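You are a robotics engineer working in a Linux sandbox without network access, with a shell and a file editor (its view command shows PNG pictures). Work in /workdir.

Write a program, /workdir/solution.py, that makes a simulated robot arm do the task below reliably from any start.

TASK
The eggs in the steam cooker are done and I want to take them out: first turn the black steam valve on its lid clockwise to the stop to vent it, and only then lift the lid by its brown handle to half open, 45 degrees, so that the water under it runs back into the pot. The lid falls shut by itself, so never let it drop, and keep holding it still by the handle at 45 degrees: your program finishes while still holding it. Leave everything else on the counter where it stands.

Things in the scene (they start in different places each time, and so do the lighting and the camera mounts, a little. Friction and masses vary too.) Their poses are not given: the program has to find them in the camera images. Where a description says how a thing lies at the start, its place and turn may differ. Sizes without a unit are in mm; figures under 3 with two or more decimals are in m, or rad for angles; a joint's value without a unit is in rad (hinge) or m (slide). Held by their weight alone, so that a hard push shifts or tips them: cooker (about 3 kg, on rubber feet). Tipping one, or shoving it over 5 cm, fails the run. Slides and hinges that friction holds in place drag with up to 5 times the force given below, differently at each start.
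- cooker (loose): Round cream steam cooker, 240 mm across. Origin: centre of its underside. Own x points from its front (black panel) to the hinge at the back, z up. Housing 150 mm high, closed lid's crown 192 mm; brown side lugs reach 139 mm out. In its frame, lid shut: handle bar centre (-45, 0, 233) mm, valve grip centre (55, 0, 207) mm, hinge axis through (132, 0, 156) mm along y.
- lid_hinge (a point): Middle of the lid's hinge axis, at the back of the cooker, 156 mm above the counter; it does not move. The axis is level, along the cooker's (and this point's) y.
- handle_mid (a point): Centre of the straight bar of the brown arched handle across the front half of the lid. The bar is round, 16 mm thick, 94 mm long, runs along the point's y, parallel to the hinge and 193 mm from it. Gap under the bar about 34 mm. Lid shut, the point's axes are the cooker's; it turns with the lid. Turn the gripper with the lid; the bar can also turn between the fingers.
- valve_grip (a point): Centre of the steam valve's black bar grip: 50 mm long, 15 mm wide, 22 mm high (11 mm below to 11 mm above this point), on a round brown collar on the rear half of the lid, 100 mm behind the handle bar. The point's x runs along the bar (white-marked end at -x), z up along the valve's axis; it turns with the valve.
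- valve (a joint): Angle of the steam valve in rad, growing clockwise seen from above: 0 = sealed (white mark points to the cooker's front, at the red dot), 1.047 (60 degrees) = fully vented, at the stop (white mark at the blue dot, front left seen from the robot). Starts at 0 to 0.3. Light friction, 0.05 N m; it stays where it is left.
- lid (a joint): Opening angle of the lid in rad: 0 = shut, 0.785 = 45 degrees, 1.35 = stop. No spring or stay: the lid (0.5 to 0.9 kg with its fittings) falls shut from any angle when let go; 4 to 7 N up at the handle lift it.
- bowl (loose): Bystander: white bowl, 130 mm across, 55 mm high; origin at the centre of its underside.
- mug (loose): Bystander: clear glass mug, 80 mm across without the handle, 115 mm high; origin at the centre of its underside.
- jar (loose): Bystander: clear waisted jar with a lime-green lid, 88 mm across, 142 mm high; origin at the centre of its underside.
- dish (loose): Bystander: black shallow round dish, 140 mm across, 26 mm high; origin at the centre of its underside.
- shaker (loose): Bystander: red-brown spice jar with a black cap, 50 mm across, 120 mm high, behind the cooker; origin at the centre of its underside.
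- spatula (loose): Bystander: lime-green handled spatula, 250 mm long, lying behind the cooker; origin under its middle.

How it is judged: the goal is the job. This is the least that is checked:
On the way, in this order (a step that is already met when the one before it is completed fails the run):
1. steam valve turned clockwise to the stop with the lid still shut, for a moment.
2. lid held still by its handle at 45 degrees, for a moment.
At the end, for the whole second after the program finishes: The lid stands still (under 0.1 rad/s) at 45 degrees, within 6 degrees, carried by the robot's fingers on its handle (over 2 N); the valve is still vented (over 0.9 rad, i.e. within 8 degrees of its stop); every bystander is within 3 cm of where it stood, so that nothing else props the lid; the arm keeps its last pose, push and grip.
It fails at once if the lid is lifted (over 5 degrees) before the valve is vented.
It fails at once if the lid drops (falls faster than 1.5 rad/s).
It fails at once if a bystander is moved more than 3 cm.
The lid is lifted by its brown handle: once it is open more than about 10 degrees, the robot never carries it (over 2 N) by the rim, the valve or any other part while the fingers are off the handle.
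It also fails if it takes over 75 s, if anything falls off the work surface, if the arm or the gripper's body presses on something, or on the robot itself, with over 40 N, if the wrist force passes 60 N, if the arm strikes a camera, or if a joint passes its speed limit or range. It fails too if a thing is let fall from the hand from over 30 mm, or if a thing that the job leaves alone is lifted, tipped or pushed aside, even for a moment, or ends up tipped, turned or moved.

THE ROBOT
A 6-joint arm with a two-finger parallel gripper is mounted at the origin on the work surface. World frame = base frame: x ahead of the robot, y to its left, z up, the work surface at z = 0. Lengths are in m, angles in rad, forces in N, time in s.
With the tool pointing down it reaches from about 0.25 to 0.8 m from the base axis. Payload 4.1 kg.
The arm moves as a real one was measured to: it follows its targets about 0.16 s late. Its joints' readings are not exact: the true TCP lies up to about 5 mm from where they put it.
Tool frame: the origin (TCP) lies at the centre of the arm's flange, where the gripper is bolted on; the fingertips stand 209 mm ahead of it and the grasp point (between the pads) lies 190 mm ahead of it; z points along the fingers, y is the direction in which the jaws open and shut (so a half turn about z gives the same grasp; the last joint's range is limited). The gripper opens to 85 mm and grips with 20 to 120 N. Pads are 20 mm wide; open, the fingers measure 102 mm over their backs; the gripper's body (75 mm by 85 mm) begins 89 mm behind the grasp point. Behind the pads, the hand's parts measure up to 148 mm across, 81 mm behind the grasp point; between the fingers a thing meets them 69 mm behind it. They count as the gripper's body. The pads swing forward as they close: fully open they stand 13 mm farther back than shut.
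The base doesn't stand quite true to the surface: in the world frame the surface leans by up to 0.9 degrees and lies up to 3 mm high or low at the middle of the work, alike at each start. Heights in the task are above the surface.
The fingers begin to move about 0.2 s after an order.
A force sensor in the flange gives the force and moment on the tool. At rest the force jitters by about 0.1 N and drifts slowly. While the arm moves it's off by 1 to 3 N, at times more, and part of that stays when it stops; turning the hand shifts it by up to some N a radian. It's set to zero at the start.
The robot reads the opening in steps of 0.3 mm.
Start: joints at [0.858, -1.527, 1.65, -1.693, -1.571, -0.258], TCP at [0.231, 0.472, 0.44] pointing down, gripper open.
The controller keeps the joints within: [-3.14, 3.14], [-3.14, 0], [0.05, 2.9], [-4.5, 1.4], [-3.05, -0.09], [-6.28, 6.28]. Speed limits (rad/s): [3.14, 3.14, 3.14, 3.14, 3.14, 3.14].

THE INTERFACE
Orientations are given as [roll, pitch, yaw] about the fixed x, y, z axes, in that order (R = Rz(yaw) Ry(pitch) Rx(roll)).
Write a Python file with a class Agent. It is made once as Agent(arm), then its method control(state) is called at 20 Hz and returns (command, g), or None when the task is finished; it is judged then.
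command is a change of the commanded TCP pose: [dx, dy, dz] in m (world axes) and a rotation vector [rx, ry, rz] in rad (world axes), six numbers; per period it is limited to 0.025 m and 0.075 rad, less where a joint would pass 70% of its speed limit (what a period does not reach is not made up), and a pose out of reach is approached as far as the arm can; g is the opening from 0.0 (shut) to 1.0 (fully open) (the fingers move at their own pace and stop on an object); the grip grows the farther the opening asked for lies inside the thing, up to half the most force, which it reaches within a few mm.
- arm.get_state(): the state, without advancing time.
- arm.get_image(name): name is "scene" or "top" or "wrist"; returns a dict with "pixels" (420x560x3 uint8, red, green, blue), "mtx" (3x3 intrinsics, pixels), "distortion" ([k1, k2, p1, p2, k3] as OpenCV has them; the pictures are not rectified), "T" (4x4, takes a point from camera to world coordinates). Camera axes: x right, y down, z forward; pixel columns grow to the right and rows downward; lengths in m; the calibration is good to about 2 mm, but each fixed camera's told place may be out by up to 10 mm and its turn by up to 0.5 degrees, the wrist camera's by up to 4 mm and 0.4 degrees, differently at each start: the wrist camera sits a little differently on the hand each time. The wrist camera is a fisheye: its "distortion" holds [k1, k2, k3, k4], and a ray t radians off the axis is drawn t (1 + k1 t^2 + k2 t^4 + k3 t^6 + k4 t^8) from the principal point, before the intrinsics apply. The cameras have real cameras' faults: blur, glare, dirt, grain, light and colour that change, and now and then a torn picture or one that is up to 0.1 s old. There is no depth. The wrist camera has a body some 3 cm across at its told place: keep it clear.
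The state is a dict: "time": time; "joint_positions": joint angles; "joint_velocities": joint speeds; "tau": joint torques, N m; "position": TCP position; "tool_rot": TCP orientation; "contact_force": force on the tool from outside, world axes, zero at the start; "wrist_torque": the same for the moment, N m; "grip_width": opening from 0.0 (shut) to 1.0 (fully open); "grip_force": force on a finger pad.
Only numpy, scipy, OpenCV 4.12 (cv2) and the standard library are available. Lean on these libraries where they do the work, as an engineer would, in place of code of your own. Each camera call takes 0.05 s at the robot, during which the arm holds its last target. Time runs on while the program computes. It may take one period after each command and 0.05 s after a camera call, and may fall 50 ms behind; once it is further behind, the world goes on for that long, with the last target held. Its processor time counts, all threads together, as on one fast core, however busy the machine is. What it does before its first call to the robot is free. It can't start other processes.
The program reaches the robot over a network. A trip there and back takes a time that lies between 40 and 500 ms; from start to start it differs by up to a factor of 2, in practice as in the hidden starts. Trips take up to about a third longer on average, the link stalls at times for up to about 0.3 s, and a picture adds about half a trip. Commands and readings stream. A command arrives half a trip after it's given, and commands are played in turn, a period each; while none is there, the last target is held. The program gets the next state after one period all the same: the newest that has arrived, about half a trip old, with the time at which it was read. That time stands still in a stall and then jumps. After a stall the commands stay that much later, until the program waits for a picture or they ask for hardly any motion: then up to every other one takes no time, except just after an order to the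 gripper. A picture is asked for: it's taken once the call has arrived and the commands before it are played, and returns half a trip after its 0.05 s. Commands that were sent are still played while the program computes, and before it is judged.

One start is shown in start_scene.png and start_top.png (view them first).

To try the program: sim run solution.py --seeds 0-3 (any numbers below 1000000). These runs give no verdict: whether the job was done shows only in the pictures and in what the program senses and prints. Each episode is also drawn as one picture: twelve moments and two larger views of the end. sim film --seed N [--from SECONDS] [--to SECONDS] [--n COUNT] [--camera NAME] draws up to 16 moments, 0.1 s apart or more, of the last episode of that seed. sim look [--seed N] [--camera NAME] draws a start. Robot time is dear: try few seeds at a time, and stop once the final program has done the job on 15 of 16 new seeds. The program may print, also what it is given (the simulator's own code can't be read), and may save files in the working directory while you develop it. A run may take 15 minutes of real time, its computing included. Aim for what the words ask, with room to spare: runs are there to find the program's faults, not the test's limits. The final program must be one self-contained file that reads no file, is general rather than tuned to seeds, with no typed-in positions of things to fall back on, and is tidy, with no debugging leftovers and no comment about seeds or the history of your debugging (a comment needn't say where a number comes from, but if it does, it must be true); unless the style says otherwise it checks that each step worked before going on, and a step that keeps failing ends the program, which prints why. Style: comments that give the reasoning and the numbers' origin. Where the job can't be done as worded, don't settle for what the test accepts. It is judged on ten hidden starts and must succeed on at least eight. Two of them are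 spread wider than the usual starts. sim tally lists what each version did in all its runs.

View /workdir/start_scene.png

View /workdir/start_top.png

```bash
cd /workdir; ls -la; sim --help; sim run --help; sim look --help; sim film --help; nproc; python3 -c "import cv2,scipy,numpy;print(cv2.__version__,scipy.__version__,numpy.__version__)"
```

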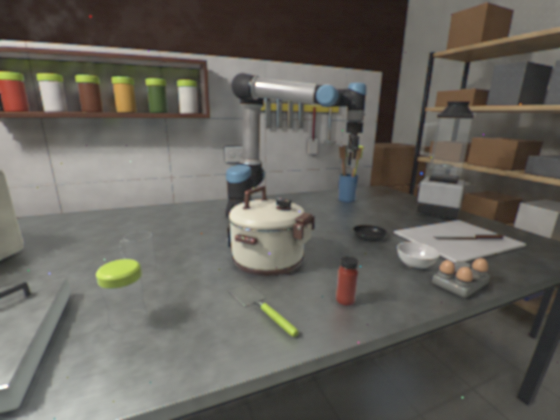

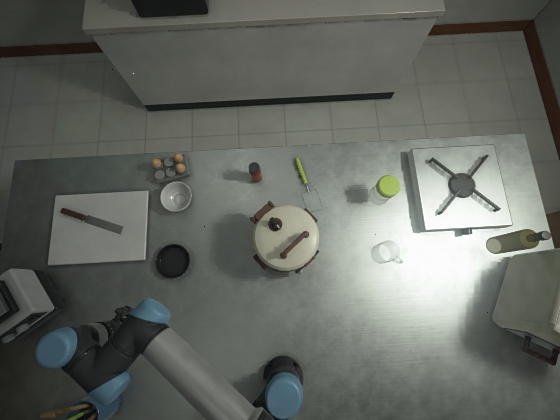

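```text
total 500
drwxr-xr-x  3 agent agent   4096 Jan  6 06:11 .
drwxr-xr-x 23 root  root    4096 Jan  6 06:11 ..
drwxr-xr-x  2 agent agent   4096 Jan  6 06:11 pics
-rw-r--r--  1 agent agent 253956 Jan  1  1970 start_scene.png
-rw-r--r--  1 agent agent 240494 Jan  1  1970 start_top.png
usage: sim [-h] {run,look,film,tally} ...

positional arguments:
  {run,look,film,tally}

options:
  -h, --help            show this help message and exit
usage: sim run [-h] [--seeds SEEDS] [--film] program

positional arguments:
  program

options:
  -h, --help     show this help message and exit
  --seeds SEEDS
  --film
usage: sim look [-h] [--seed SEED] [--camera CAMERA]

options:
  -h, --help       show this help message and exit
  --seed SEED
  --camera CAMERA
usage: sim film [-h] [--seed SEED] [--from START] [--to STOP] [--n N]
                [--camera CAMERA]

options:
  -h, --help       show this help message and exit
  --seed SEED
  --from START
  --to STOP
  --n N
  --camera CAMERA
4
4.12.0 1.16.1 2.3.5
```

```bash
cd /workdir; for s in 0 1 2 3 4 5; do sim look --seed $s --camera top; done; sim look --seed 0 --camera wrist; sim look --seed 0; ls pics; sim tally
```

```text
picture: /workdir/pics/look_1.png
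picture: /workdir/pics/look_2.png
picture: /workdir/pics/look_3.png
picture: /workdir/pics/look_4.png
picture: /workdir/pics/look_5.png
picture: /workdir/pics/look_6.png
picture: /workdir/pics/look_7.png
picture: /workdir/pics/look_8.png
look_1.png
look_2.png
look_3.png
look_4.png
look_5.png
look_6.png
look_7.png
look_8.png
no runs yet
```

```bash
cd /workdir; python3 -c "
import cv2,numpy as np
im=[cv2.imread(f'pics/look_{i}.png') for i in range(1,9)]
print([i.shape for i in im])
im=[cv2.resize(i,(560,420)) for i in im]
im.append(im[0]*0)
cv2.imwrite('m.png',np.vstack([np.hstack(im[i:i+3]) for i in (0,3,6)]))"
```

View /workdir/m.png

```text
[(420, 560, 3), (420, 560, 3), (420, 560, 3), (420, 560, 3), (420, 560, 3), (420, 560, 3), (420, 560, 3), (420, 560, 3)]
```

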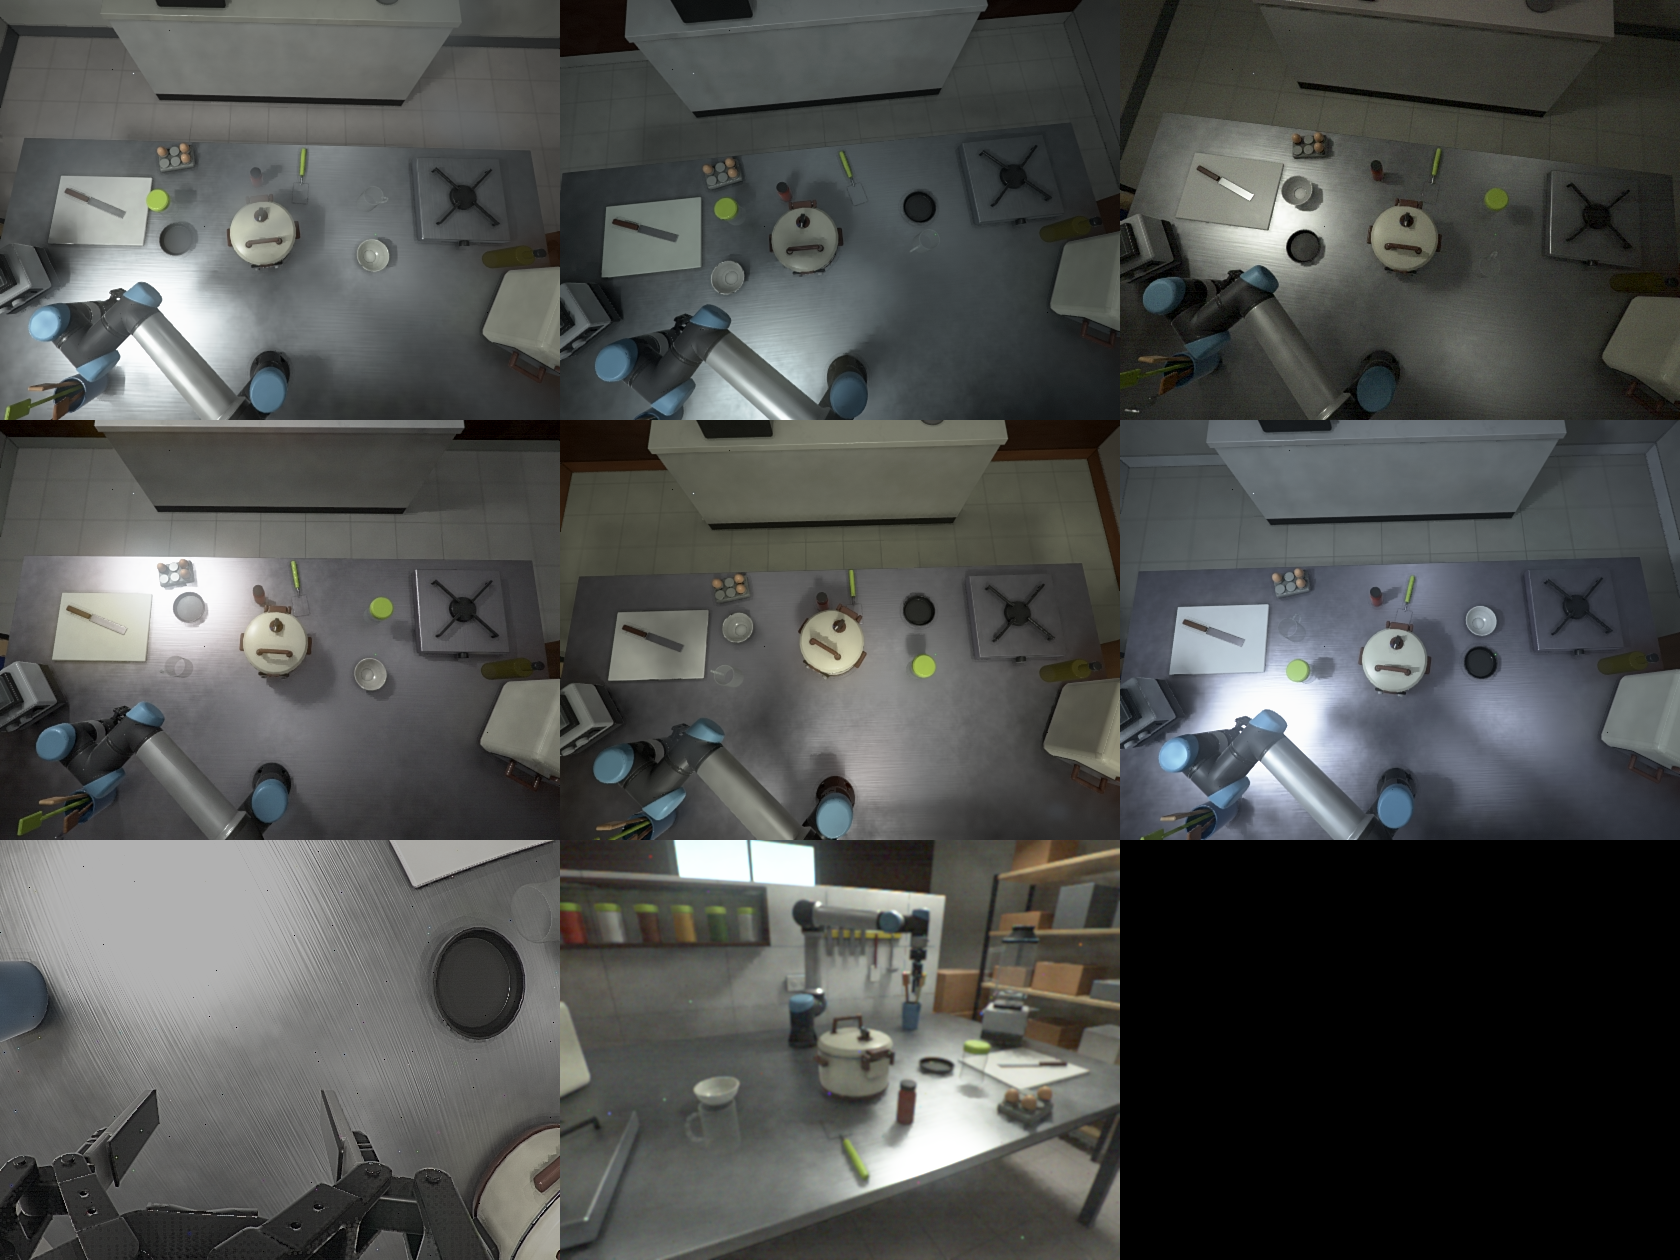

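```bash
cd /workdir; mkdir -p data; cat > probe.py <<'E'
import numpy as np, pickle, time, os
from scipy.spatial.transform import Rotation as Rot
class Agent:
    def __init__(s, arm):
        s.arm=arm; s.g=1.0; s.gen=s.run(); s.log=[]; s.im=[]
    def control(s, st):
        s.st=st; s.log.append(st)
        return next(s.gen,None)
    def move(s,p,R,T):
        p=np.array(p); dp=p-s.p; dr=(R*s.R.inv()).as_rotvec(); n=int(T*20)
        u=np.linspace(0,1,n+1); u=u*u*(3-2*u)
        for d in np.diff(u): yield np.r_[dp*d,dr*d],s.g
        s.p,s.R=p,R
        for i in range(16): yield np.zeros(6),s.g
    def snap(s,n):
        d=s.arm.get_image(n); d['name']=n; d['st']=s.arm.get_state(); d['cmd']=(s.p,s.R.as_matrix()); s.im.append(d)
    def run(s):
        s.p=np.array(s.st['position']); s.R=Rot.from_euler('xyz',s.st['tool_rot'])
        print(s.st)
        for n in ('top','scene','wrist'): s.snap(n)
        w=s.im[-1]['T']; print('cam in tool',s.R.inv().apply(w[:3,3]-s.p),s.R.as_matrix().T@w[:3,:3])
        for d in s.im: print(d['mtx'],d['distortion'],d['T'])
        D=lambda y:Rot.from_euler('xyz',[np.pi,0,np.radians(y)])
        y0=np.degrees(s.st['tool_rot'][2]); print(y0)
        for p,y,T in (([.5,0,.52],180,3.5),([.5,0,.52],135,1.3),([.5,0,.52],225,2.2),([.55,0,.48],180,1.3)):
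            yield from s.move(p,D(y),T); s.snap('wrist'); print(s.st['time'],s.st['position']-s.p,s.st['joint_positions'],s.st['contact_force'])
        s.g=0.4
        yield from s.move(s.p,s.R,.5); s.snap('wrist')
        s.g=0.0
        yield from s.move(s.p,s.R,.5); s.snap('wrist'); s.snap('scene')
        pickle.dump((s.im,s.log),open('data/p%d.pkl'%len(os.listdir('data')),'wb'))
E
sim run probe.py --seeds 0; ls data
```

```text
seed 0: ran (18.88 s)
  peaks (forces smoothed over 0.04 s; joint_speed as a share of its limit): {'wrist_N': 0.38, 'joint_speed': 0.45}
  printed:
    {'time': 0.0, 'joint_positions': array([ 0.857892, -1.527108,  1.649616, -1.6932  , -1.5708  , -0.25812 ]), 'joint_velocities': array([ 1.10024798e-03, -6.28134553e-04, -2.03248380e-03, -1.22798078e-03,
           -1.75690651e-03, -9.30465043e-05]), 'tau': array([-3.84586291e-02, -2.45440652e+01, -2.29950144e+01, -2.54711011e+00,
            5.01143311e-03,  6.98174835e-03]), 'position': array([0.23063   , 0.4716322 , 0.43965494]), 'tool_rot': array([-3.14156957e+00,  1.01808248e-04,  1.11601200e+00]), 'contact_force': array([0., 0., 0.]), 'wrist_torque': array([-7.30502242e-05, -1.02783999e-03,  6.21751100e-04]), 'grip_force': 0.0, 'grip_width': 1.001030444964871}
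    cam in tool [0.07207582 0.02286156 0.02088993] [[-9.95839098e-05 -9.70673138e-01 -2.40403098e-01]
     [ 9.99999752e-01 -2.64251450e-04  6.52728274e-04]
     [-6.97112669e-04 -2.40402974e-01  9.70672923e-01]]
    [[305.865        0.         279.66333333]
     [  0.         305.865      215.78833333]
     [  0.           0.           1.        ]] [0. 0. 0. 0. 0.] [[ 0.01875357 -0.97562517  0.21864089  0.32838637]
     [-0.9996701  -0.02213528 -0.01302754 -0.00747927]
     [ 0.01754968 -0.21832445 -0.97571842  1.27950267]
     [ 0.          0.          0.          1.        ]]
    [[292.25   0.   282.75]
     [  0.   292.25 216.  ]
     [  0.     0.     1.  ]] [-0.0299  0.      0.      0.      0.    ] [[ 0.38815667  0.32633758 -0.86188061  1.34174894]
     [ 0.92157369 -0.14356061  0.36068308 -0.34981777]
     [-0.00602766 -0.93428804 -0.35646814  0.46749753]
     [ 0.          0.          0.          1.        ]]
    [[366.8875   0.     279.5   ]
     [  0.     366.625  209.5   ]
     [  0.       0.       1.    ]] [-0.012  0.     0.     0.   ] [[ 8.98311866e-01 -4.26607857e-01 -1.05078678e-01  2.82827090e-01]
     [-4.39357870e-01 -8.71874200e-01 -2.16333174e-01  5.26337867e-01]
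     [ 6.74043527e-04  2.40501801e-01 -9.70648458e-01  4.18757144e-01]
     [ 0.00000000e+00  0.00000000e+00  0.00000000e+00  1.00000000e+00]]
    63.94277756424508
    5.2083 [-5.64895502e-06  5.43501863e-06  3.53073001e-06] [-0.271308 -1.59192   1.509876 -1.488744 -1.5708   -3.412836] [-9.10297121 -8.98891906 -0.48593284]
    7.6917 [-3.70755679e-06 -1.10496315e-06  1.06189136e-05] [-0.27132  -1.59192   1.509864 -1.488756 -1.5708   -2.627556] [-7.43442238 -3.04219246 -0.37809421]
    11.0167 [-1.52165125e-06  4.28693961e-06 -2.24974003e-06] [-0.271308 -1.591908  1.509876 -1.488744 -1.5708   -4.198224] [ -5.32946476 -13.41012024   0.02519707]
    13.5083 [-4.36285074e-06 -2.89098766e-06  1.50798769e-05] [-0.24612  -1.473072  1.488204 -1.585932 -1.5708   -3.387744] [-9.20175574 -9.30888704  0.30017877]
seed 0 drawn, picture: /workdir/pics/film_1_0.png
1 run
p0.pkl
```

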